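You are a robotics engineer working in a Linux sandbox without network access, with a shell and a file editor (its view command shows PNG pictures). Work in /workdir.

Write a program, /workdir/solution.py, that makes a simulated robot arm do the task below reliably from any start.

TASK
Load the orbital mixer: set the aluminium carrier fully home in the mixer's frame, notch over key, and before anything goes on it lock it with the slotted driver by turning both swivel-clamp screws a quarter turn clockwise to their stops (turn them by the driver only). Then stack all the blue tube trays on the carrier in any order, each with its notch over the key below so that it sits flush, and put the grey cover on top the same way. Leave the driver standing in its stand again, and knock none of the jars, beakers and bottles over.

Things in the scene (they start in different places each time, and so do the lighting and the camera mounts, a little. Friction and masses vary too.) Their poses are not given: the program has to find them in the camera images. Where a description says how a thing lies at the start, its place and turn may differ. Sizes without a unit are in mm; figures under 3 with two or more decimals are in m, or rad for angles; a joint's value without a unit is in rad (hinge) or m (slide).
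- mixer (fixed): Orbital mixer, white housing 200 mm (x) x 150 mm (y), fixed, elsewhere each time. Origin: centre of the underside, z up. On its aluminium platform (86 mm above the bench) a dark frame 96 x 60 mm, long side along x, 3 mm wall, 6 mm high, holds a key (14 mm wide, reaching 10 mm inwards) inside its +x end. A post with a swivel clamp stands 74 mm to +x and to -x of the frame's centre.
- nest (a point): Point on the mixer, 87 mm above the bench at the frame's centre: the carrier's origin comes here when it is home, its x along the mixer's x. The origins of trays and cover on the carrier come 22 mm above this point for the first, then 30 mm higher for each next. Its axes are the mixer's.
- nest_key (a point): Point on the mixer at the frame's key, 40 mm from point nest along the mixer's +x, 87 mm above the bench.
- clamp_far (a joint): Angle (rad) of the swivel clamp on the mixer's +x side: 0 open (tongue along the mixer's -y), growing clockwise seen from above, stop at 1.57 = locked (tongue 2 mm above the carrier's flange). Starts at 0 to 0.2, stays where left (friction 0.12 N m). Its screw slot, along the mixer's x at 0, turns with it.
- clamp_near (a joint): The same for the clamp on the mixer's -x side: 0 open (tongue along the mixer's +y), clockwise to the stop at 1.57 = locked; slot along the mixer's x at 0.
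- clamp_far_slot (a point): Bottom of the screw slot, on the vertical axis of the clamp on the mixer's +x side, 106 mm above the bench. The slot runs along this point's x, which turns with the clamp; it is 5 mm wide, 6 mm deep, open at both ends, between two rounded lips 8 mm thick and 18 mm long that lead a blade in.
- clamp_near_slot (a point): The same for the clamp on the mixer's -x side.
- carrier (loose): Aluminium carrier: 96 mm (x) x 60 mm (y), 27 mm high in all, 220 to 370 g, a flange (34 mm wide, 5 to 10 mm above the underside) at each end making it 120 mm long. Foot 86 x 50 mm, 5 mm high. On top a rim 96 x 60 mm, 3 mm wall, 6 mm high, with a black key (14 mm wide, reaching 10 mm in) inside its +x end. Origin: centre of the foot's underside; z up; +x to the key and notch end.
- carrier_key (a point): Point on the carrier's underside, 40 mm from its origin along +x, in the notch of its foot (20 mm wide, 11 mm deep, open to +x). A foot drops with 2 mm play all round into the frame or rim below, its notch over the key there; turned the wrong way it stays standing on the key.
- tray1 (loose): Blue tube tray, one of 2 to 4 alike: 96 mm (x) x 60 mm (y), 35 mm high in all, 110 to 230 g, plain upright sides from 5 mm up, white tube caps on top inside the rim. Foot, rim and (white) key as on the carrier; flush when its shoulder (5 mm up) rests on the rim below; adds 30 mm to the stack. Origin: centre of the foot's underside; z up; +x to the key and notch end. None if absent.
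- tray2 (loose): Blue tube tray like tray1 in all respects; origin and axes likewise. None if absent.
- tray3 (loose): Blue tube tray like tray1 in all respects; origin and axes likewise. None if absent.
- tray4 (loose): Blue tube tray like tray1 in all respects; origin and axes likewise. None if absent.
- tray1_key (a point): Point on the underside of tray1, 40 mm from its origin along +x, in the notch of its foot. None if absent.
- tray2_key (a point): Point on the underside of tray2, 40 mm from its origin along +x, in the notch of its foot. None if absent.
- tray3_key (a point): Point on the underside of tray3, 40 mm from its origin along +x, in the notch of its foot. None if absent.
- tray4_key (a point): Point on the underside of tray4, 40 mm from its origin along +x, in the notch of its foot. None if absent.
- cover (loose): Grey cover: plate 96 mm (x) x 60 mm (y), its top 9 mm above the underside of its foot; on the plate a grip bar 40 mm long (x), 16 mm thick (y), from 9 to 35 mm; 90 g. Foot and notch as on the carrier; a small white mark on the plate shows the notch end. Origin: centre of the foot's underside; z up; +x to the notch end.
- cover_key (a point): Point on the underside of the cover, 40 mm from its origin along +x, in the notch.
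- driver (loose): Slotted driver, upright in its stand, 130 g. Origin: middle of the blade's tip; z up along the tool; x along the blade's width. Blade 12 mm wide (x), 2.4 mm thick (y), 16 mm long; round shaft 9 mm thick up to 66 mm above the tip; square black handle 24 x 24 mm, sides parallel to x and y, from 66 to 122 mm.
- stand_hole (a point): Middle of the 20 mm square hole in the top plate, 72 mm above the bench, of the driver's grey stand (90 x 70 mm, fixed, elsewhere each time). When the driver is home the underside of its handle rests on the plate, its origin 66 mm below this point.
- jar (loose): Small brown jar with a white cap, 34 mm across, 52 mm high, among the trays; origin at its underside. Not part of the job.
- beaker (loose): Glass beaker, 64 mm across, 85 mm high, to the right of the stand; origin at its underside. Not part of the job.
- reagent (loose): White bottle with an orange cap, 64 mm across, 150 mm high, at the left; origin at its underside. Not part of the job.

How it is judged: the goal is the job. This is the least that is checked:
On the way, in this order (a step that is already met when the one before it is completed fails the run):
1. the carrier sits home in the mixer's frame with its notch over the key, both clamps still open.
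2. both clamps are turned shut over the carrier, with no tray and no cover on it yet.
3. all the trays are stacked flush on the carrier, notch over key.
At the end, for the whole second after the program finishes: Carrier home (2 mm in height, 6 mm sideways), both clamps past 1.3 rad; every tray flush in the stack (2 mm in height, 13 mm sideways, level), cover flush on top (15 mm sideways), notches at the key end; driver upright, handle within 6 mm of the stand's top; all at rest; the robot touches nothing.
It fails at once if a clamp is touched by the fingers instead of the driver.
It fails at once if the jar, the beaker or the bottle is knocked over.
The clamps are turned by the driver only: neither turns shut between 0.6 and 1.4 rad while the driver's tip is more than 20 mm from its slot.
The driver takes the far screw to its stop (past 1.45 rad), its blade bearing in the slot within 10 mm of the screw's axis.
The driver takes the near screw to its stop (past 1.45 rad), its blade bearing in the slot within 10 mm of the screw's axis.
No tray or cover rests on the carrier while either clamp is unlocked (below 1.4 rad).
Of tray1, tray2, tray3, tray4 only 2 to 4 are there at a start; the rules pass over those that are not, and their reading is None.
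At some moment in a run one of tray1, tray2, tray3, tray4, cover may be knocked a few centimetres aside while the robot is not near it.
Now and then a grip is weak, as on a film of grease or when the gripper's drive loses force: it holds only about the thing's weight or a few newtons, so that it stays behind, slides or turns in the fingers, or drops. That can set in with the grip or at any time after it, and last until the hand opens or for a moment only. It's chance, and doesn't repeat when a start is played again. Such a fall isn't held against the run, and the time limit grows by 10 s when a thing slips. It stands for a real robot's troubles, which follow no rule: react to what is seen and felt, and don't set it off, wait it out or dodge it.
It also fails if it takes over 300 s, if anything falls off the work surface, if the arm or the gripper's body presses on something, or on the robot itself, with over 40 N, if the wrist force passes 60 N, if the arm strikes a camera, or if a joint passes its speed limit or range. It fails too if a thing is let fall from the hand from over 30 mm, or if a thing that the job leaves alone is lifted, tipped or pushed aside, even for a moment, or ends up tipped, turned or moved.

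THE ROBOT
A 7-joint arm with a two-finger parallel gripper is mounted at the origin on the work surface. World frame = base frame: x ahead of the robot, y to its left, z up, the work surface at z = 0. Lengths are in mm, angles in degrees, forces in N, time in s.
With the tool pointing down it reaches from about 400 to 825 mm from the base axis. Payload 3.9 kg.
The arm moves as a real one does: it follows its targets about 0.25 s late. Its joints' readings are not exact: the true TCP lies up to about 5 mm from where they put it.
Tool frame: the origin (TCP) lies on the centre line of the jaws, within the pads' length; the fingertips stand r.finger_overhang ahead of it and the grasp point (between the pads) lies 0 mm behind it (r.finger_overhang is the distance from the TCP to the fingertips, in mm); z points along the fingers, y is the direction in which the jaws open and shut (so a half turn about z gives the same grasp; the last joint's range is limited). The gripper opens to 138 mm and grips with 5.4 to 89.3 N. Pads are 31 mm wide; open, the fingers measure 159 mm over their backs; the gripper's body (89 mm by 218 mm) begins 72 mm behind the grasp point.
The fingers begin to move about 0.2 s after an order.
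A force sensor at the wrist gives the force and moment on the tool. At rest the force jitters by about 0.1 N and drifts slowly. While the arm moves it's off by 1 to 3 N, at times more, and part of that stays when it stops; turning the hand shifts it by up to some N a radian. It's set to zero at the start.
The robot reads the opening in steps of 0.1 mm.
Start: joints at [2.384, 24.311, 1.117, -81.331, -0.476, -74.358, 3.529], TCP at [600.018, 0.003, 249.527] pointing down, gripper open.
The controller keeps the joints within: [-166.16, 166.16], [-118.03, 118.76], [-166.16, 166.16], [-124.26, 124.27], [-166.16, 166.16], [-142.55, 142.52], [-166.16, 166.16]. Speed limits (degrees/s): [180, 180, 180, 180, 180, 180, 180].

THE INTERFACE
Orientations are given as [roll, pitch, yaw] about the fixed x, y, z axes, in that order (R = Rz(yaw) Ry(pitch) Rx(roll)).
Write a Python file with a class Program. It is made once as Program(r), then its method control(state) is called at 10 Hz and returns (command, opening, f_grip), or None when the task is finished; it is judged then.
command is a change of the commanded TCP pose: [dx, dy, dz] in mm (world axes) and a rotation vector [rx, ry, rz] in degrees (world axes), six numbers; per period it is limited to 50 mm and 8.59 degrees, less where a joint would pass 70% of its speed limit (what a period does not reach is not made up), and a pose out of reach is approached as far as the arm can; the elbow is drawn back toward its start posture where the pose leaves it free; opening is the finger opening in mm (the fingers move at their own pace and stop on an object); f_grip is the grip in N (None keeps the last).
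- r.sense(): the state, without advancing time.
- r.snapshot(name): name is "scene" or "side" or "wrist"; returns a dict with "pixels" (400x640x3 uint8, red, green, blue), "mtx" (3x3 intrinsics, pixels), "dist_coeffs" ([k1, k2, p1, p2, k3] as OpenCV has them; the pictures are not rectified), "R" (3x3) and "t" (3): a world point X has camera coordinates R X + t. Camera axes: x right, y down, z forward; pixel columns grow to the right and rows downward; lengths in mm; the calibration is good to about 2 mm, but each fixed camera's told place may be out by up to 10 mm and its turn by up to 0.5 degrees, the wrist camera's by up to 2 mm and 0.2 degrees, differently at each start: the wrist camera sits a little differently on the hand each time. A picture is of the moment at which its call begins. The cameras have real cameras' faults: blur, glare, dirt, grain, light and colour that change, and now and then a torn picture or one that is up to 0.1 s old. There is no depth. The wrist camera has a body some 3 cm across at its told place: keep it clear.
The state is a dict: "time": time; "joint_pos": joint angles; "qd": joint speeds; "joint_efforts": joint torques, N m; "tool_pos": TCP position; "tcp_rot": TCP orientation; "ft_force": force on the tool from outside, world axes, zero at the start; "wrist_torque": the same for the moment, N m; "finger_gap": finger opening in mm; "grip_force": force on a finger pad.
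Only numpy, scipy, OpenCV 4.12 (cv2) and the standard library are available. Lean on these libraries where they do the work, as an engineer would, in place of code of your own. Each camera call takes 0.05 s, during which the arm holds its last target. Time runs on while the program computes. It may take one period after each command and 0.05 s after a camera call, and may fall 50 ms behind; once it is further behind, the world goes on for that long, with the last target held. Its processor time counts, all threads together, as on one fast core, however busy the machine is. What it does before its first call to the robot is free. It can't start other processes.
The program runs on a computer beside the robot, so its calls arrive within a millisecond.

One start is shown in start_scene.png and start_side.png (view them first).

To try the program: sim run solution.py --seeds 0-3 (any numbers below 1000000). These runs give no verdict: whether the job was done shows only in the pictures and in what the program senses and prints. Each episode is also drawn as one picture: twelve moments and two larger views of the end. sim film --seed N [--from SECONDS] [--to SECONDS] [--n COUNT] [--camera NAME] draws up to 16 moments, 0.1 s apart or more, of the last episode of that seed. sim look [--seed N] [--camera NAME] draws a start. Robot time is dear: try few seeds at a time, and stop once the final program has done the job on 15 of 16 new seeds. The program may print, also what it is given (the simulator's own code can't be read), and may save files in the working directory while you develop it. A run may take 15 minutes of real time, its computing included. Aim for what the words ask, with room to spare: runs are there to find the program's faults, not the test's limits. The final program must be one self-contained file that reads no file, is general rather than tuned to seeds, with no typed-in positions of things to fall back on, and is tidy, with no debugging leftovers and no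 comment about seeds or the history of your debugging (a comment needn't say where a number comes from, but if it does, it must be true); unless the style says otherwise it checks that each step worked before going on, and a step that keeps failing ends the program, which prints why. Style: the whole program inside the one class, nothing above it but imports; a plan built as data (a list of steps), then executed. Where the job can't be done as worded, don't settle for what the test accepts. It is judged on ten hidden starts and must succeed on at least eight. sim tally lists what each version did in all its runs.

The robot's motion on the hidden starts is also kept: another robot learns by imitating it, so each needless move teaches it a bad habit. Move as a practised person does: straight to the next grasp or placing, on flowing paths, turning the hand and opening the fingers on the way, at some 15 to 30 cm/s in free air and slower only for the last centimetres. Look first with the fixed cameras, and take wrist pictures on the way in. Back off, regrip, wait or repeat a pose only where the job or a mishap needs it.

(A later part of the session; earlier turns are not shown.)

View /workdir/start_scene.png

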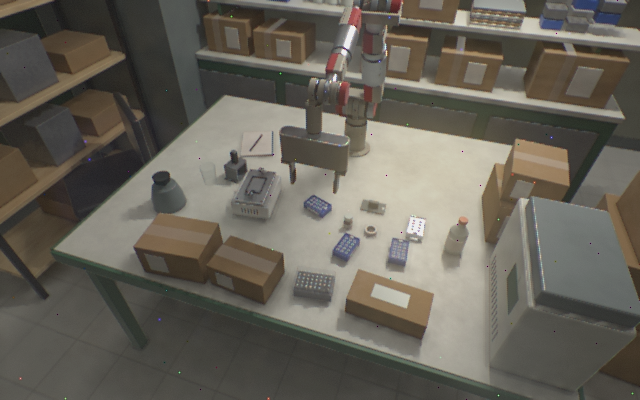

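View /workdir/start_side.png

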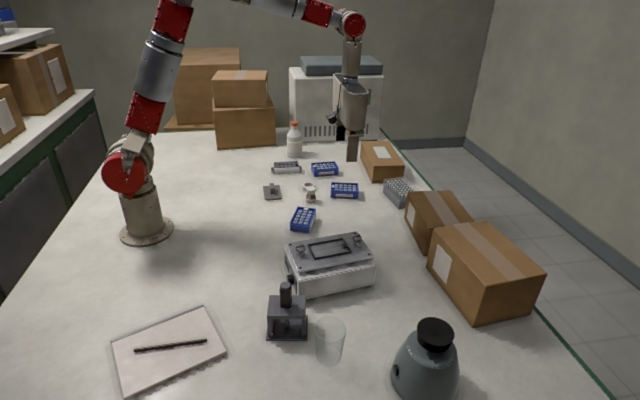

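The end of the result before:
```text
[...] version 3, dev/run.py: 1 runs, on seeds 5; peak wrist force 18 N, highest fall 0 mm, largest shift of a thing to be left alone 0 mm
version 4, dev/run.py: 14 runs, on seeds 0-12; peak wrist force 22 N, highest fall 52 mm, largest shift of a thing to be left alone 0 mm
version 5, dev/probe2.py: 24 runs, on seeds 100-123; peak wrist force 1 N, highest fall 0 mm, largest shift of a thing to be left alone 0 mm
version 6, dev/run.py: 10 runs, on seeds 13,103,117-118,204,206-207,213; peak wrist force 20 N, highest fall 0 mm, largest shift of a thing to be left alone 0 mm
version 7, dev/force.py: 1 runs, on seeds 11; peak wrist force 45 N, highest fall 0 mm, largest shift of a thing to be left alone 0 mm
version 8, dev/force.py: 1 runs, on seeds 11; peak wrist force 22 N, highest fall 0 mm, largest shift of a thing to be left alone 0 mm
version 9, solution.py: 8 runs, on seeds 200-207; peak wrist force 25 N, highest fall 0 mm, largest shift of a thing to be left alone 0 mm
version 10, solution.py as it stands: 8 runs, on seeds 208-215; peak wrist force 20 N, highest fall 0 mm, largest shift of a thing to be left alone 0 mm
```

```bash
cd /workdir; sed -n 262,600p dev/noted.py
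```

```bash
cd /workdir; sed -n 600,935p dev/noted.py
```

```text
            if not self.rising():
                self.opening = grasp.opening
            if self.watch(part):
                grasp = self.choose_grasp(part)
                self.nudge(self.hover(part, grasp), 3)
            if self.remaining() < 0.4:
                if len(part.sightings) > 1 and self.state["time"] - part.seen < 0.6:
                    break
                arrived = arrived or self.clock
                if self.clock - arrived > 1.5:
                    if part.kind != "driver":
                        self.relocate(part)
                    raise self.Setback("it is not where it was expected")
            yield
        self.note("grasp", part.kind, *grasp.hand[:4], grasp.turn, grasp.shift, grasp.room, *self.coords(part.pose))
        if grasp.room < 1:
            part.blocked += 1
            raise self.Setback("there is no room to grip it")
        self.opening = grasp.opening

        def aim():
            turn = self.wrap(self.coords(part.pose)[3] + grasp.turn - grasp.hand[3], 90)
            return np.r_[self.apply(part.pose, np.array([0, grasp.shift, grasp.height])), grasp.hand[3] + turn, 0, 0]

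        depth = self.bulk[part.kind][:, 2].max() - grasp.height + self.r.finger_overhang
        if (yield from self.descend(aim, part, depth + 6, grasp.play, feel=False)):
            part.blocked += 1
            self.stroke(self.up(50))
            yield from self.wait(0.8)
            raise self.Setback("the hand met something on the way down")
        yield from self.move_jaws(0)
        self.width = self.state["finger_gap"]
        if abs(self.width - grasp.width) > 4:
            yield from self.move_jaws(grasp.opening)
            raise self.Setback(f"the jaws closed to {self.width:.0f} mm")
        x, _, z, _, pitch, _ = self.coords(np.linalg.inv(self.hand()) @ part.pose @ self.pose(yaw=grasp.turn))
        self.held, self.grip = part, self.pose(x, 0, z, 0, pitch * part.astray) @ self.pose(yaw=-grasp.turn)
        self.learn_grip()
        return grasp.direct

    def hover(self, part, grasp):
        """A pose above a grasp from which the part is seen well and the hand may turn freely."""
        turns = grasp.hand + np.outer(np.arange(0, 180, 30), [0, 0, 0, 1, 0, 0])
        height = max(self.floor(turns, self.obstacles(part), 25).max(), grasp.hand[2] + 80)
        bottle = self.only("bottle")
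        if (part.astray and not part.sightings
                or not bottle.sightings and np.linalg.norm(bottle.pose[:2, 3] - part.pose[:2, 3]) < 185):
            height = max(height, 200)  # high enough to see all around it, and the bottle's cap
        return grasp.hand + self.up(height - grasp.hand[2])

    def holding(self, place, above=0.0):
        """The hand's coordinates that put the held part at a pose, or above it."""
        hand = self.coords(place @ np.linalg.inv(self.grip)) + self.up(above)
        hand[3] = self.reachable_yaw(hand[3], hand[:2])
        return hand

    def insert(self, place, landmark, depth, play):
        """Put the held part `depth` into its place; if it stops too high, try again, then beside that spot."""
        yield from self.carry(place, depth + 36, landmark)
        beside = [] if self.held.kind == "driver" else [(0, 1.8), (0, -1.8), (2, 0), (-2, 0)]
        for again, offset in enumerate([(0, 0)] * 3 + beside):
            if again == 2 and self.held.kind in ("tray", "cover"):
                yield from self.inspect(landmark, self.holding(place(), 45))
                yield from self.carry(place, depth + 25, None)
            elif again:
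                self.stroke(self.up(20))
                yield from self.wait(0.5)
            yield from self.descend(lambda: self.holding(place() @ self.pose(*offset)), landmark, depth, play)
            self.track_held(self.wrist_view())
            high = self.proud(self.held, place())
            self.note("insert", True, high, *(self.held.pose[:2, 3] - place()[:2, 3]), *self.coords(self.grip))
            if high < 2.9:
                return
        raise self.Stuck(f"it stands {high:.1f} mm too high")

    def inspect(self, top, hand):
        """Draw the held part back from a pose to measure the top of the stack; seat that anew if it is out."""
        self.route(hand - np.r_[80 * self.pose(*hand)[:3, 0], 0, 0, 0])
        yield from self.wait(self.remaining() + 0.5)
        seat = top.pose
        seen = yield from self.measure_at_rest(top, search=True)
        self.note("inspect", seen, *self.coords(np.linalg.inv(seat) @ top.pose))
        if top.kind == "tray" and (not seen or self.proud(top, seat) > 3):
            yield from self.set_aside()
            self.stack.pop().astray = True
            yield from self.attempt(self.load, "tray")
            raise self.Setback("the tray below was out of its seat")

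    def proud(self, part, place):
        """How far the highest point of a part's underside is above its place."""
        return self.apply(np.linalg.inv(place) @ part.pose, self.bulk[part.kind] * (0.9, 0.9, 0))[:, 2].max()

    def carry(self, place, above, landmark):
        """Bring the held part above its place; if the grip weakens, put it down where that is quickest."""
        start, resting = np.r_[self.state["tool_pos"], self.goal[3:]], self.clock - self.rested < 0.5
        self.route(self.holding(place(), above))
        while self.remaining() > 0.3:
            yield
            self.watch(landmark, eager=self.rising())
            position = self.state["tool_pos"]
            if self.slipping() and resting and np.linalg.norm(position[:2] - start[:2]) < 12:
                self.halt()
                self.goal[2] = position[2]
                yield from self.descend(lambda: start, None, 0, play=4, feel=False)
                yield from self.regrip()
                raise self.Setback("the grip was weak")
            if (self.slipping() and landmark is self.stack[-1] and self.held.kind != "driver"
                    and np.linalg.norm(position[:2] - place()[:2, 3]) > 170):
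                self.halt()
                yield from self.set_aside()
                raise self.Setback("the grip weakened on the way")
            if not self.rising():
                self.nudge(self.holding(place(), above), 0.4)

    def regrip(self):
        """Open a little and close again while the held part stands on something."""
        self.check_held()
        yield from self.move_jaws(self.width + 9)
        yield from self.move_jaws(0)
        self.track_held(self.wrist_view())
        self.learn_grip()

    def release(self):
        """Let go, and measure how the part has come to rest."""
        part, self.held = self.held, None
        part.pose = self.pose(*self.coords(self.hand() @ self.grip)[:4])
        yield from self.move_jaws(self.width + self.JAW_ROOM)
        if not (yield from self.measure_at_rest(part)):
            part.astray = part.kind != "driver"
            raise self.Setback("it is not seen where it was put")

    def measure_at_rest(self, part, search=False):
        """Measure a part close below the still hand, height and tilt included. Returns whether it was seen."""
        for _ in range(4):
            view = self.wrist_view()
            if self.held is not None:
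                self.track_held(view)
                self.hide(view, self.held)
            start = next(self.search(view, part, part.pose)) if search else part.pose
            pose, quality, _ = self.fit(view, part.kind, start, [3, 3, 2, 3, 0.01, 0.01])
            tilted, better, _ = self.fit(view, part.kind, pose, [3, 3, 3, 3, 3, 3])
            self.note("rest", quality, *self.coords(pose)[:4], "|", better, *self.coords(tilted))
            if better > quality + 0.12 and part.kind != "driver":
                pose, quality = tilted, better
            if quality > (0.3 if part.kind == "driver" else 0.5):
                part.pose, part.astray, part.seen = pose, False, view.time
                part.sightings = [(self.coords(pose), np.full(6, 0.15))]
                return True
            yield
        return False

    def free_spot(self):
        """The nearest place among the parts for the held one, if possible where its usual grasp is clear."""
        x, y, _, yaw = self.coords(self.held.pose)[:4]
        _, width, height = self.GRASPS[self.held.kind][0]
        usual = self.hand_shapes(width + self.JAW_ROOM)[:-1] + [(0, 0, 60, 30, -height)]
        present, obstacles = self.hand_shapes(self.width + self.JAW_ROOM), self.obstacles(self.held)
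        spots = [(i, j) for i in np.arange(*self.area[0], 20) for j in np.arange(*self.area[1], 20)
                 if np.hypot(i, j) > 425]
        fallback = None
        for spot in sorted(spots, key=lambda s: np.hypot(s[0] - x, s[1] - y)):
            place = self.pose(*spot, self.bench_height(), yaw)
            if self.room(self.holding(place), present, obstacles) > 10:
                if self.room(self.coords(place) + self.up(height), usual, obstacles) > 14:
                    return place
                fallback = place if fallback is None else fallback
        if fallback is None:
            raise self.Setback("there is no free spot to put it down")
        return fallback

    def set_aside(self):
        """Put the held part down on the bench."""
        place = self.free_spot()
        yield from self.carry(lambda: place, 30, None)
        yield from self.descend(lambda: self.holding(place), None, 0, play=5)
        if self.state["tool_pos"][2] > self.holding(place)[2] + 15:
            raise self.Setback("something is under it")
        yield from self.release()

    def turn_screw(self, screw):
        """Turn clockwise, giving way to side forces, until the torque climbs above the screw's friction
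        or the blade has borne in the slot for well over a quarter turn.

        Returns False, with the blade eased back to the middle of the slot, if the grip is too weak."""
        if self.slipping():
            return False
        square, stop = self.goal[3] + screw.angle, 90 + self.BLADE_PLAY  # hand's yaw at 0, blade's angle at the stop
        force, moment = self.state["ft_force"], self.state["wrist_torque"][2]
        rate, firm, angle = 0, 0, screw.angle
        while firm < 2 and screw.travel < 102:
            side = (self.state["ft_force"] - force)[:2]
            self.goal[:2] += 0.02 * side * max(1 - 7 / max(np.linalg.norm(side), 1), 0)
            rate = min(rate + 2, 6.5, max(2.6, 0.4 * (stop - square + self.goal[3])))
            self.goal[3] -= rate
            yield
            before, angle = angle, self.wrap(square - self.coords(self.hand())[3])
            torque = self.state["wrist_torque"][2] - moment
            self.note("turn", angle, torque, *(self.state["ft_force"] - force), self.state["finger_gap"], self.state["grip_force"])
            if angle > stop - 8:
                firm = firm + 1 if torque > np.median(screw.torques or [0.2]) + 0.06 else 0
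            elif torque > 0.06:
                screw.torques.append(torque)
            if torque > 0.06:
                screw.travel += angle - before
                screw.angle = np.clip(angle - self.BLADE_PLAY, screw.angle, 90)
            weak = self.slipping() or self.state["finger_gap"] > self.width + 1.5
            if weak or torque > 0.7 or angle > stop + 30:
                self.stroke(np.r_[0, 0, 0, square - screw.angle - self.goal[3], 0, 0])
                yield from self.wait(self.remaining() + 0.4)
                if weak:
                    return False
                raise self.Setback("the screw is blocked" if torque > 0.7 else "no stop was felt")
        self.stroke(np.r_[0, 0, 0, square - angle + 12 - self.goal[3], 0, 0])
        yield from self.wait(0.4)
        self.rested = self.clock
        return True

    def move_jaws(self, opening):
        """Order an opening and wait until the fingers reach it or stop on something."""
        self.opening, start = opening, self.clock
        while self.clock - start < 2:
            gap = self.state["finger_gap"]
            yield
            still = abs(self.state["finger_gap"] - gap) < 0.25 and self.clock - start > 0.35
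            if abs(self.state["finger_gap"] - opening) < 4 or still and (not opening or self.clock - start > 1):
                return

    # ---------------------------------------------------------------- motion

    def hand(self):
        return self.pose(*self.state["tool_pos"], *self.state["tcp_rot"][::-1]) @ self.pose(roll=180)

    def period(self):
        """The time since the last command, which a picture lengthens; a longer stall is not made up."""
        return np.clip(self.r.sense()["time"] - self.last_command, 0.1, 0.16)

    def timing(self, delta, speed=None):
        """Duration and ramp time of a stroke with a trapezoid of speed."""
        duration, ramp = 0.3, 0.15
        for size, top, gain in ((np.linalg.norm(delta[:3]), speed or self.SPEED, self.ACCELERATION),
                                (np.linalg.norm(delta[3:]), self.TURN_SPEED, self.TURN_ACCELERATION)):
            rising = min(top / gain, np.sqrt(size / gain))
            duration, ramp = max(duration, max(size / top, rising) + rising), max(ramp, rising)
        return max(duration, 2 * ramp), ramp

    @staticmethod
    def progress(time, duration, ramp):
        time = np.clip(time, 0, duration)
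        early, late = np.minimum(time, ramp), np.maximum(time - duration + ramp, 0)
        return (time - early + (early ** 2 - late ** 2) / (2 * ramp)) / (duration - ramp)

    def stroke(self, delta, delay=0.0, speed=None):
        """Add a move by `delta` to those under way."""
        duration, ramp = self.timing(delta, speed)
        self.strokes.append(SimpleNamespace(start=self.clock + delay, duration=duration, ramp=ramp, delta=delta))
        self.goal = self.goal + delta

    def target(self):
        return self.goal - sum(s.delta * (1 - self.progress(self.clock - s.start, s.duration, s.ramp))
                               for s in self.strokes)

    def remaining(self):
        """How long the larger strokes still run."""
        return max([s.start + s.duration - self.clock for s in self.strokes if np.abs(s.delta).max() > 4], default=0)

    def rising(self):
        """Whether the hand is still lifting clear before it sets off sideways."""
        return any(s.start > self.clock - 0.2 and np.abs(s.delta[[0, 1, 3]]).max() > 20 for s in self.strokes)

    def nudge(self, goal, deadband):
        """Blend a correction of the goal into the motion under way."""
        delta = goal - self.goal
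        if np.abs(delta).max() > max(deadband, 0.05):
            waiting = max([s.start - self.clock for s in self.strokes if s.delta[:2].any()], default=0)
            self.stroke(delta, max(waiting, 0))

    def route(self, goal):
        """Plan one arc to a goal: rise, cross and descend overlap as far as the things below allow."""
        start = self.goal
        across = (goal - start) * [1, 1, 0, 1, 1, 1]
        duration, ramp = self.timing(across)
        times = np.linspace(0, duration, 40)
        floor = self.floor(start + np.outer(self.progress(times, duration, ramp), across),
                           self.obstacles(self.held), 12)
        if np.abs(across).max() < 3:
            floor[:] = 0
        top = max(floor.max(), start[2], goal[2])

        def leg(height, floor):
            """The gentlest climb from a height to the top that hardly holds up the crossing."""
            choices = []
            for speed in (60, 90, 130, 180, 240):
                span, rise = self.timing(self.up(top - height), speed)
                grid = np.linspace(0, span, 30)
                reached = np.interp(floor, height + (top - height + 1e-6) * self.progress(grid, span, rise), grid)
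                wait = max((reached - times).max(), 0)
                choices.append((max(wait, span - 0.6 * duration), wait, speed, span))
            return next(c[1:] for c in choices if c[0] < min(choices)[0] + 0.1)

        wait, speed, span = leg(start[2], floor)
        self.stroke(self.up(top - start[2]), speed=speed)
        self.stroke(across, wait)
        after, speed, span = leg(goal[2], floor[::-1])
        self.stroke(self.up(goal[2] - top), max(wait + duration + after - span, wait), speed)

    def halt(self):
        """Drop the planned motion and stay where the last command leads."""
        self.goal, self.strokes = self.target(), []

    def wait(self, seconds):
        end = self.clock + seconds
        while self.clock < end - 0.01:
            yield

    def descend(self, aim, focus, depth, play, feel=True):
        """Go down to `aim()`, entering the last `depth` only once the swaying arm is within `play` of its line.

        With `feel` it creeps past the entry and on to contact. Returns whether something was touched."""
        bottom, forces, speed, steady, waited, sway = aim(), [], 0, 0, 0, 0
        self.nudge(np.r_[bottom[:2], self.goal[2], bottom[3:]], 0)
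        for _ in range(150):
            if self.target()[2] - bottom[2] > depth + 10:
                self.watch(focus)
                bottom = aim()
                self.nudge(np.r_[bottom[:2], self.goal[2], bottom[3:]], 0.2)
            position, height = self.state["tool_pos"], self.goal[2] - bottom[2]
            forces.append(self.state["ft_force"][2])
            if forces[-1] - np.median(forces) > (4.5 if feel else 9):
                self.halt()
                self.goal[2] = position[2] + 1.2
                yield
                return True
            if position[2] - bottom[2] < (-5 if feel else 3):
                self.goal[2] = max(self.goal[2], min(position[2], bottom[2]))
                return False
            drift, sway = position[:2] - self.goal[:2] - sway, position[:2] - self.goal[:2]
            off, twist = np.linalg.norm(sway), abs(self.wrap(self.coords(self.hand())[3] - self.goal[3]))
            settling = not feel or np.linalg.norm(sway + 3 * drift) < 2 * play
            steady = steady + 1 if off < play and twist < 1.5 * play else 0
```

```text
            steady = steady + 1 if off < play and twist < 1.5 * play else 0
            outside, blocked = height > depth + 2, (steady < 2 or not settling) and waited < 25
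            if feel:
                slowest, ahead, lowest = 20, height - 8 - depth * (height > depth - 5), -9
            else:
                slowest, ahead, lowest = 25, height - depth * (outside and blocked), 0
            if outside and blocked:
                lowest, waited = depth + 2.5, waited + (height < depth + 3)
                if waited == 24 and off > 5:  # the controller cut some commands short: start afresh from here
                    self.sent, waited = self.hand(), 10
            speed = min(speed + 45, 190, max(slowest, np.sqrt(max(ahead, 0) * 500)))
            self.goal[2] -= np.clip(height - lowest, 0, speed * self.period())
            self.note("down", *(position - self.goal[:3])[:2], position[2] - bottom[2], height, waited, *self.state["ft_force"])
            yield
        raise self.Setback("the arm does not reach its goal")

    # ---------------------------------------------------------------- clearance

    @staticmethod
    def solid_points(solids):
        """Points (x, y, height) that cover the tops of solids."""
        points = []
        for x, sx, sy, height in solids:
            u, v = (g.ravel() for g in np.meshgrid(*(np.linspace(-1, 1, int(s / 11) + 2) for s in (sx, sy or sx))))
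            if not sy:
                u, v = np.array([u, v]) * np.maximum(np.abs(u), np.abs(v)) / np.maximum(np.hypot(u, v), 1e-6)
            points.append(np.c_[x + u * sx / 2, v * (sy or sx) / 2, np.full(len(u), height)])
        return np.vstack(points)

    def obstacles(self, apart_from):
        return np.vstack([self.apply(t.pose, self.bulk[t.kind]) for t in self.things if t is not apart_from])

    def hand_shapes(self, gap):
        """Body, camera, fingers and load as rectangles in the hand frame: (x, y, half sizes, underside z)."""
        shapes = [(0, 0, 44.5, 109, 72), (73, -5, 18, 18, 150)]
        shapes += [(0, side * (gap / 2 + 5.5), 15.5, 5.5, -self.r.finger_overhang) for side in (-1, 1)]
        if self.held is not None:
            points = self.apply(self.grip, self.bulk[self.held.kind] * (1, 1, 0))
            low, high = points.min(0), points.max(0)
            shapes.append((*(low + high)[:2] / 2, *(high - low)[:2] / 2, low[2]))
        return shapes

    @staticmethod
    def distances(hands, shape, points):
        """Level distances from a rectangle of the hand, in each of several poses, to points."""
        local = (points[:, 0] + 1j * points[:, 1] - hands[:, :1] - 1j * hands[:, 1:2])
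        local = local * np.exp(-1j * np.radians(hands[:, 3:4])) - complex(*shape[:2])
        return np.hypot(np.maximum(np.abs(local.real) - shape[2], 0), np.maximum(np.abs(local.imag) - shape[3], 0))

    def floor(self, hands, points, margin):
        """The lowest safe TCP height for each of several hand poses; the jar may stand anywhere."""
        gap = self.width if self.held is not None else max(self.opening, 74)
        heights = points[:, 2].clip(52)
        return 16 + np.max([np.where(self.distances(hands, shape, points) < margin, heights, 52).max(1) - shape[4]
                            for shape in self.hand_shapes(gap)], axis=0)

    def room(self, hand, shapes, points):
        """The level clearance of the hand in one pose."""
        return min(self.distances(hand[None], shape, points[points[:, 2] > hand[2] + shape[4] - 3]).min(initial=99)
                   for shape in shapes)

    # ---------------------------------------------------------------- keeping track of things

    def add(self, kind, pose):
        self.things.append(self.Thing(kind, pose))
        return self.things[-1]

    def loose(self, kind):
        return [t for t in self.things if t.kind == kind and t not in self.stack]

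    def only(self, kind):
        return next(t for t in self.things if t.kind == kind)

    def bench_height(self):
        """The bench's height as the arm's readings have it."""
        return self.stack[0].pose[2, 3] - 0.7

    def calibrate_wrist(self):
        """Find the error in the wrist camera's told place from how it sees the fingertips."""
        gap = self.state["finger_gap"]
        self.models["fingers"] = self.edge_points(
            [("box", 0, side * (gap / 2 + 5.5), 31, 11, 90, -self.r.finger_overhang, -1, 1) for side in (-1, 1)])
        offsets = []
        for _ in range(3):
            view = self.wrist_view(masked=False)
            pose = self.fit(view, "fingers", view.hand, [2, 2, 2, 0.01, 0.01, 0.01], (7, 4, 2))[0]
            offsets.append((np.linalg.inv(view.hand) @ pose)[:3, 3] - self.FINGER_BIAS)
        self.mount = np.clip(np.median(offsets, axis=0), -2.5, 2.5)
        self.note("mount", *self.mount)

    def survey(self):
        """Find everything roughly with the fixed cameras."""
        views = self.fixed_views(3)
        self.register(views)
        mixer = self.best_spot(self.bench_scores(views, "mixer"))[0]
        self.stack.append(self.add("mixer", mixer @ self.pose(z=self.MIXER_HEIGHT)))
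        if not self.find_trays(views):
            raise RuntimeError("no trays are seen")
        self.add("stand", self.best_spot(self.bench_scores(views, "stand"))[0])
        cap = cv2.blur(cv2.morphologyEx(self.orangeness(views[0], 144), cv2.MORPH_TOPHAT, np.ones((19, 19))), (7, 7))
        self.add("bottle", self.best_spot((cap, 0 * cap))[0])
        self.add("driver", self.pose(*self.only("stand").pose[:2, 3], self.DRIVER_HOME))

        # Carrier and cover look alike from afar: take the assignment that scores best as a pair.
        scores = {kind: self.bench_scores(views, kind) for kind in ("carrier", "cover")}
        pairs = []
        for first, second in (("carrier", "cover"), ("cover", "carrier")):
            pose, score = self.best_spot(scores[first])
            other, more = self.best_spot(scores[second], [pose])
            pairs.append((score + more, {first: pose, second: other}))
        for kind, pose in max(pairs, key=lambda pair: pair[0])[1].items():
            self.add(kind, pose)

        # First evidence for the small things between the parts; the wrist camera adds to it.
        brown = [self.orangeness(view, 22) for view in views]
        brown = np.prod([(cv2.blur(b, (9, 9)) - 1.5 * cv2.blur(b, (35, 35))).clip(0) for b in brown], axis=0)
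        self.clutter = {"roll": self.bench_scores(views, "roll")[0].clip(0) ** 2,
                        "jar": 2.5 * maximum_filter(np.sqrt(brown), 11)}
        self.place_clutter(views[0])
        places = [t.pose[:2, 3] for t in self.things if t.kind in ("carrier", "tray", "cover")]
        self.area = np.c_[np.min(places, axis=0) - 30, np.max(places, axis=0) + 30]
        self.note("things", *[t.kind for t in self.things])

    def register(self, views):
        """Shift the side camera's picture so that it puts the trays' edges where the scene camera does."""
        blue = self.blueness(views)[0]
        scene, side = (np.maximum(self.scores(view, "tray", *self.bench, 0, self.yaws("tray", 10)[:18]), 0) ** 3
                       for view in views)
        match = sum(cv2.matchTemplate(np.pad(a, 14), b * blue, cv2.TM_CCORR) for a, b in zip(side, scene))
        shift = (np.array(np.unravel_index(match.argmax(), match.shape)) - 14) * self.GRID
        centre = [np.average(self.bench[k], weights=(blue ** 4).sum(1 - k) + 1e-9) for k in (0, 1)]
        pixels = self.project(views[1], np.c_[[centre, centre + shift], [28, 28]])
        self.centring["side"] = pixels[1] - pixels[0]
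        views[1].mtx[:2, 2] += self.centring["side"]

    def yaws(self, kind, step):
        span = self.YAW_SPANS.get(kind, 360)
        return np.arange(-span / 2, span / 2, step)

    def bench_scores(self, views, kind):
        """Best score and yaw for each spot of the bench, allowing for the cameras' disagreement."""
        yaws = self.yaws(kind, 10)
        scores = [self.scores(view, kind, *self.bench, 0, yaws) for view in views]
        total = np.mean([s + maximum_filter(s, (1, 5, 5)) for s in scores], axis=0) / 2
        return total.max(0), yaws[total.argmax(0)]

    def best_spot(self, scores, avoid=(), apart=70, ignore=None):
        """The best-scoring pose within reach that is not taken by a known thing, and its score."""
        x, y = np.meshgrid(*self.bench, indexing="ij")
        free = (np.hypot(x, y) > 380) & (np.hypot(x, y) < 830)
        taken = [(t.pose, apart + 60 * (t.kind == "mixer")) for t in self.things if t is not ignore]
        for pose, distance in taken + [(pose, apart) for pose in avoid]:
            free &= np.hypot(x - pose[0, 3], y - pose[1, 3]) > distance
        best = np.unravel_index(np.where(free, scores[0], -9).argmax(), x.shape)
        return self.pose(x[best], y[best], 0, scores[1][best]), scores[0][best]

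    def blueness(self, views):
        """How blue the bench is around each spot, in each view."""
        blue = []
        for view in views:
            pixels = self.plan_pixels(view, *self.bench, 28)
            plan = -self.sample(self.tint(view), pixels) * self.sample(view.clear, pixels)
            blue.append(cv2.blur(cv2.morphologyEx(plan, cv2.MORPH_CLOSE, np.ones((7, 7))), (15, 15)).clip(0))
        return np.array(blue)

    def orangeness(self, view, height):
        return self.sample(self.tint(view), self.plan_pixels(view, *self.bench, height)).clip(0)

    def find_trays(self, views):
        """Add the trays that lie on the bench and are not known yet."""
        blue, found = self.blueness(views), []
        self.note("blue", self.best_spot((blue.max(0), blue[0]))[1])
        if self.best_spot((blue.max(0), blue[0]))[1] > 0.1:
            score, yaw = self.bench_scores(views, "tray")
            while sum(t.kind == "tray" for t in self.things) < 4:
                pose, best = self.best_spot((score + blue.mean(0), yaw), apart=75)
                self.note("tray", best, *pose[:2, 3])
                if best < 0.46:
                    break
                found.append(self.add("tray", pose))
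        return found

    def relocate(self, part):
        """Look for a missing part all over the bench."""
        views = self.fixed_views(3)
        score, yaw = self.bench_scores(views, part.kind)
        if part.kind == "tray":
            score = score + self.blueness(views).mean(0)
        part.pose = self.best_spot((score, yaw), [part.pose], 45, part)[0]

    def watch(self, focus, eager=False):
        """Take a wrist picture if one is due and learn from it. Returns whether the focus was seen."""
        if self.held is not None:
            self.check_held()
        if self.state["time"] - self.last_picture < (0.1 if eager else 0.22):
            return False
        view = self.wrist_view()
        if self.held is not None:
            self.track_held(view)
            self.hide(view, self.held)
        if focus is not None and focus.kind == "driver" and not focus.sightings:
            self.sight(view, self.only("stand"))
        seen = focus is not None and (self.sight_top if focus in self.stack[1:] else self.sight)(view, focus)
        if len(self.stack) > 1 and focus is not self.stack[0]:
            self.sight(view, self.stack[0])
        others = [t for t in self.things if t.kind in ("tray", "cover", "mixer", "stand", "bottle")
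                  and t not in (focus, self.held, *self.stack[1:]) and t.seen < view.time
                  and (len(t.sightings) < 2 or self.stale(t)) and self.visible(view, t.kind, t.pose) > 0.7]
        if others:
            self.sight(view, min(others, key=lambda t: t.tried))
        if len(self.stack) == 1:
            self.place_clutter(view)
        return seen

    def stale(self, thing):
        """Whether a loose part has been out of sight long enough to have been knocked aside."""
        return thing.kind in ("tray", "cover") and self.state["time"] - thing.seen > 4

    def place_clutter(self, view):
        """Pool the pictures taken in passing to place the tape roll, then the jar, which is harder to tell."""
        self.things = [t for t in self.things if t.kind not in self.clutter]
        for kind, pooled in self.clutter.items():
            pooled += self.scores(view, kind, *self.bench, 2, [0])[0].clip(0) ** 2
            self.add(kind, self.best_spot((pooled, 0 * pooled), apart=45, ignore=self.held)[0])

    def sight(self, view, thing):
        """Measure a resting thing in a wrist picture and merge that with its earlier sightings."""
        kind = "platform" if thing.kind == "mixer" and self.stack[1:] else thing.kind
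        stand, needed = self.only("stand"), 0.35 if kind in ("stand", "bottle") else 0.5
        sharp = view.speed < 170  # a blurred picture needs more of the mixer, and does not tell its height
        share = {"mixer": 0.2 if sharp else 0.5, "platform": 0.4}.get(kind, 0.65)
        if self.visible(view, kind, thing.pose) < share or kind == "driver" and not stand.sightings:
            return False
        thing.tried, guess = view.time, thing.pose.copy()
        if kind == "driver" and not thing.sightings:
            guess[:3, 3] = stand.pose[:3, 3] + (0, 0, self.DRIVER_HOME)
        elif guess[2, 3] < 15 and thing.kind not in ("mixer", "driver") and not thing.astray:
            guess[2, 3] = self.bench_height()

        def measure(start):
            free = thing.kind == "mixer" and sharp or thing.astray and start[2, 3] > 15
            result = self.fit(view, kind, start, [4, 4, 4 if free else 0.05, 4, 0.01, 0.01])
            tilted = self.fit(view, kind, result[0], [4, 4, 5, 4, 8, 8]) if thing.astray else result
            return tilted if tilted[1] > result[1] + 0.15 else result

        pose, quality, spread = measure(guess)
        if kind != "platform" and (quality < needed + 0.2 or thing.seen < 0 or kind == "driver"):
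            results = [(pose, quality, spread)] + [measure(start) for start in self.search(view, thing, guess)]
            pose, quality, spread = max(results, key=lambda result: result[1])
        self.note("sight", kind, quality, view.speed, *self.coords(pose), *spread[:4])
        if quality < needed or thing.kind == "mixer" and abs(pose[2, 3] - self.MIXER_HEIGHT) > 5.5:
            return False
        coords = self.coords(pose)
        coords[3] = self.wrap(coords[3], self.YAW_SPANS.get(kind, 360))
        distance = np.linalg.norm(view.eye - self.apply(pose, self.models[kind][:, :3]).mean(0))
        error = np.hypot(2 * spread, 0.2 * (distance / 200) ** 2 + 0.008 * view.speed) / quality ** 2
        if thing.seen < 0 and kind != "driver":
            self.align(coords[:2] - thing.pose[:2, 3], thing)
        earlier = [] if self.stale(thing) else thing.sightings
        thing.sightings = (earlier + [(coords, error)])[-40 if thing.kind == "mixer" else -5:]
        thing.pose, thing.seen = self.merge(thing.sightings), view.time
        return True

    def sight_top(self, view, top):
        """Follow the top of the stack, which a knock can shift through the play of every seat below it.

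        Its first sighting, taken at rest, stands unless the later ones taken in flight clearly differ."""
        if self.visible(view, top.kind, top.pose) < 0.45:
            return False
        pose, quality, _ = max((self.fit(view, top.kind, start, [4, 4, 0.05, 4, 0.01, 0.01])
                                for start in (top.pose, *self.search(view, top, top.pose))), key=lambda fit: fit[1])
        self.note("top", quality, view.speed, *(self.coords(pose) - top.sightings[0][0])[:4])
        if quality > 0.5:
            top.sightings.append((self.coords(pose), None))
            rest = top.sightings[0][0]
            shifts = np.array([coords - rest for coords, _ in top.sightings[1:][-3:]])
            shift = np.median(self.wrap(shifts), axis=0) * (1, 1, 0, 1, 0, 0)
            top.pose = self.pose(*rest + shift * (np.hypot(*shift[:2]) > 1.9))
        return quality > 0.5

    def align(self, error, thing):
        """Correct what only the fixed cameras have seen by the error they showed on other things."""
        if np.linalg.norm(error) < 30:
            before = np.median(self.errors or [(0, 0)], axis=0)
            self.errors.append(before + error)
            for other in self.things:
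                if other.seen < 0 and other is not thing and other.kind not in self.clutter:
                    other.pose[:2, 3] += np.median(self.errors, axis=0) - before

    def merge(self, sightings):
        """The weighted mean of the heaviest group of sightings that agree."""
        values, errors = (np.array(column) for column in zip(*sightings))
        offsets, weights = values - values[:, None], errors ** -2
        offsets[..., 3] = self.wrap(offsets[..., 3])
        agree = np.all(np.abs(offsets) < 2 + errors, axis=2)
        best = (agree @ weights[:, :2].min(1)).argmax()
        return self.pose(*values[best] + np.average(offsets[best], axis=0, weights=weights * agree[best, :, None]))

    def search(self, view, thing, guess):
        """The best upright pose of a thing near a guess, for each level it may lie on."""
        kind = thing.kind
        seated = thing in self.stack[1:]
        steps = np.arange(-14, 15.0) if kind == "driver" or seated else np.arange(-78, 79, 3.0)
        xs, ys = guess[0, 3] + steps, guess[1, 3] + steps
        yaws = [self.coords(guess)[3]] if seated else self.yaws(kind, 7.5)
        levels = [self.MIXER_HEIGHT if kind == "mixer" else guess[2, 3]]
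        if thing.astray:
            levels = [self.bench_height(), self.bench_height() + 30]
            if np.linalg.norm(guess[:2, 3] - self.stack[0].pose[:2, 3]) < 190:
                levels[1:] = {self.bench_height() + 90, self.stack[-1].pose[2, 3] + self.RISE[self.stack[-1].kind] + 3}
        for z in levels:
            scores = self.scores(view, kind, xs, ys, z, yaws)
            for other in self.things:
                if other is not thing and other.kind == kind and abs(other.pose[2, 3] - z) < 25:
                    scores[:, np.hypot(xs[:, None] - other.pose[0, 3], ys - other.pose[1, 3]) < 45] = -1
            k, i, j = np.unravel_index(scores.argmax(), scores.shape)
            yield self.pose(xs[i], ys[j], z, yaws[k])

    def check_held(self):
        """If the jaws have shut, the part has fallen on whatever was below it."""
        if self.state["finger_gap"] < self.width - 5:
            part, self.held = self.held, None
            x, y, _, yaw = self.coords(part.pose)[:4]
            below = self.obstacles(part)
            part.pose = self.pose(x, y, below[np.hypot(below[:, 0] - x, below[:, 1] - y) < 40, 2].max(initial=0), yaw)
            part.astray = True
            if part.kind == "driver":
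                part.pose, part.astray = self.pose(*self.only("stand").pose[:2, 3], self.DRIVER_HOME), False
            raise self.Setback("it slipped out of the fingers")

    def slipping(self):
        """Whether the grip has lost its force, or the part has slid in it by more than the camera's doubt."""
        self.check_held()
        slid = np.linalg.norm((self.grip - self.first_grip)[:3, 3])
        return self.state["grip_force"] < 0.5 * self.GRIP or slid > (5 if self.held.kind in ("cover", "driver") else 3)
```

```bash
cd /workdir; export OMP_NUM_THREADS=1; cat > dev/mix5.py <<'E'
import sys,numpy as np
sys.path.insert(0,'dev'); sys.path.insert(0,'.')
from mix4 import *
def note(s,*v):
    if v[0]=='sight' and v[1]=='mixer': print('   k',s.r.k,np.round(np.array(v[2:],float),2))
Program.note=note
for r in map(int,sys.argv[1:]):
    print(Program.coords(load(r)['things'][0][1])); print(f(r))
E
python3 dev/mix5.py 0 5; python3 dev/mix4.py | cut -c1-200
```

```text
[ 604.8 -234.7    3.2   -3.7   -0.    -0. ]
   k 10 [   0.6    0.3  604.8 -231.2    6.    -3.9   -0.    -0.     0.1    0.3    0.4    0.1]
   k 11 [   0.6   86.3  604.  -230.     7.9   -4.2   -0.    -0.     0.1    0.4    0.5    0.1]
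   k 12 [   0.5  165.9  604.  -230.3    6.2   -3.9   -0.    -0.     0.1    0.4    0.5    0.1]
   k 34 [   0.5  257.4  604.7 -230.3    6.    -3.8   -0.    -0.     0.1    0.1    0.1    0.1]
   k 35 [   0.5  234.7  603.6 -230.9    6.1   -3.8   -0.     0.     0.1    0.1    0.1    0.1]
   k 36 [   0.6  217.1  604.5 -233.3    1.8   -4.    -0.     0.     0.1    0.1    0.1    0.1]
   k 37 [   0.6  151.2  604.6 -232.8    4.8   -4.2   -0.    -0.     0.1    0.2    0.6    0.1]
   k 38 [   0.7   62.2  604.4 -232.6   11.4   -3.9   -0.    -0.     0.1    0.1    0.4    0.1]
 0 z3.2 final err [-0.   2.8  1.9 -0.2]  v0[0.1 3.4 2.8] v257[0.1 3.6 2.8] v217[0.  3.2 2. ] v151[-0.   2.8  1.9]
[ 604.9 -234.5    2.9   -3.8    0.    -0. ]
   k 10 [   0.6    0.3  604.3 -232.1    5.2   -3.9   -0.    -0.     0.1    0.4    0.5    0.1]
   k 11 [   0.6   86.2  604.2 -230.9    6.5   -4.    -0.    -0.     0.1    0.4    0.5    0.1]
   k 34 [   0.6  254.9  604.6 -230.6    5.6   -3.9   -0.    -0.     0.1    0.1    0.1    0.1]
   k 35 [   0.5  233.8  603.4 -233.2    1.8   -3.3   -0.    -0.     0.1    0.1    0.1    0.1]
   k 36 [   0.5  222.9  604.5 -233.     1.8   -3.7   -0.     0.     0.1    0.1    0.1    0.1]
   k 37 [   0.7  153.3  604.6 -232.2    6.    -4.1    0.    -0.     0.1    0.2    0.6    0.1]
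   k 38 [   0.7   63.   604.1 -232.6   11.1   -3.9   -0.    -0.     0.1    0.1    0.5    0.1]
 5 z2.9 final err [-0.4  2.6  2.5 -0.2]  v0[-0.5  2.5  2.3] v86[-0.5  2.8  2.7] v255[-0.5  2.9  2.7] v223[-0.5  2.8  2.3] v153[-0.4  2.6  2.5]
 0 z3.2 final err [-0.   2.8  1.9 -0.2]  v0[0.1 3.4 2.8] v257[0.1 3.6 2.8] v217[0.  3.2 2. ] v151[-0.   2.8  1.9]
 1 z2.4 final err [-0.3  0.1 -0.   0.1]  v0[-0.6  0.4  0.6] v131[-0.6  0.4  0.5] v349[-0.6  0.4  0.5] v318[-0.6  0.4  0.5] v85[-0.3  0.1 -0. ]
 2 z2.5 final err [ 0.1 -0.1 -0.6  0. ]  v247[-0.6  0.  -0.7] v272[-0.4  0.2 -0.7] v283[-0.3  0.3 -0.7] v159[-0.1 -0.1 -0.6] v64[ 0.1 -0.1 -0.6]
 3 z2.2 final err [-0.3  0.3  0.2 -0.2]  v0[-0.5 -0.  -0.1] v120[-0.5 -0.  -0.1] v288[-0.5 -0.  -0.1] v248[-0.5  0.  -0.1] v154[-0.5  0.1  0. ] v65[-0.3  0.3  0.2]
 4 z2.9 final err [-0.4 -0.1 -0.5 -0.1]  v0[-0.6 -0.4 -0.8] v120[-0.6 -0.4 -0.9] v288[-0.6 -0.4 -0.9] v249[-0.6 -0.4 -0.9] v154[-0.5 -0.3 -0.7] v65[-0.4 -0.1 -0.5]
 5 z2.9 final err [-0.4  2.6  2.5 -0.2]  v0[-0.5  2.5  2.3] v86[-0.5  2.8  2.7] v255[-0.5  2.9  2.7] v223[-0.5  2.8  2.3] v153[-0.4  2.6  2.5]
 6 z1.8 final err [-0.   0.5  0.1 -0.1]  v109[0.  0.8 1.3] v209[-0.1  0.5  1. ] v255[-0.1  0.6  0.8] v220[0.  0.7 0.6] v94[-0.   0.5  0.1]
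 7 z2.2 final err [ 0.1  0.2 -0.6 -0. ]  v148[-0.9  0.2 -0.7] v328[-0.9  0.2 -0.7] v267[-0.8  0.4 -0.7] v255[-0.8  0.3 -0.7] v218[-0.7  0.3 -0.7] v90[ 0.1  0.2 -0.6]
 8 z1.8 final err [ 0.1  0.2 -0.1  0.1]  v248[ 0.4  1.4 -0. ] v254[ 0.3  1.2 -0. ] v207[ 0.2  1.1 -0. ] v100[ 0.1  0.2 -0.1]
 9 z2.3 final err [-0.   0.4  0.3 -0. ]  v0[-0.1  0.5  0.8] v113[-0.2  0.6  0.8] v285[-0.1  0.6  0.8] v259[-0.1  0.6  0.8] v160[-0.1  0.5  0.6] v64[-0.   0.4  0.3]
10 z2.5 final err [-0.2 -0.  -0.5  0. ]  v1[-0.9 -0.  -0.2] v122[-0.9  0.  -0. ] v318[-0.8  0.1 -0. ] v286[-0.8  0.2 -0. ] v237[-0.7  0.3 -0. ] v104[-0.2 -0.  -0.5]
11 z1.7 final err [ 0.1 -0.1 -0.1  0. ]  v185[-0.3 -0.8  0.1] v282[-0.  -0.3  0.1] v257[0.1 0.1 0.1] v220[0.2 0.5 0.1] v94[ 0.1 -0.1 -0.1]
12 z2.8 final err [-0.3 -0.2 -0.8 -0. ]  v0[-0.4 -0.4 -0.8] v91[-0.4 -0.4 -0.8] v250[-0.4 -0.4 -0.8] v240[-0.4 -0.3 -0.8] v238[-0.4 -0.3 -0.8] v107[-0.3 -0.2 -0.8]
13 z2.5 final err [-0.   0.5 -0.6 -0.1]  v273[-0.3  1.2 -0.7] v320[-0.2  1.2 -0.7] v292[-0.1  1.3 -0.7] v165[-0.   0.5 -0.6]
14 z1.2 final err [ 0.3  0.1  0.3 -0. ]  v292[0.9 0.8 0.6] v249[0.6 0.9 0.6] v202[0.5 0.7 0.6] v99[0.3 0.1 0.3]
15 z1.6 final err [0.  0.2 0.4 0. ]  v109[-0.   0.6  2. ] v209[-0.   0.6  2. ] v254[0.1 0.9 2. ] v217[0.1 0.9 1.6] v93[0.  0.2 0.4]
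16 z1.9 final err [-0.1  0.1  0.   0. ]  v318[-0.4  0.1 -0.1] v304[-0.2  0.4 -0.1] v276[-0.2  0.2 -0.1] v143[-0.1  0.1  0. ]
17 z1.5 final err [0.1 0.  0.4 0. ]  v0[ 0.  -0.1  0.6] v110[ 0.  -0.1  0.6] v279[ 0.1 -0.1  0.6] v264[ 0.1 -0.   0.6] v215[0.1 0.  0.6] v80[0.1 0.  0.4]
18 z2.4 final err [ 0.8 -0.  -0.4  0.3]  v282[ 0.4  1.3 -0.6] v316[ 0.5  1.3 -0.6] v109[ 0.8 -0.  -0.4]
19 z1.8 final err [ 0.1  0.3 -0.1  0. ]  v268[-0.1  1.7  0. ] v259[0.1 1.6 0. ] v164[-0.1  1.1  0.6] v67[ 0.1  0.3 -0.1]
```

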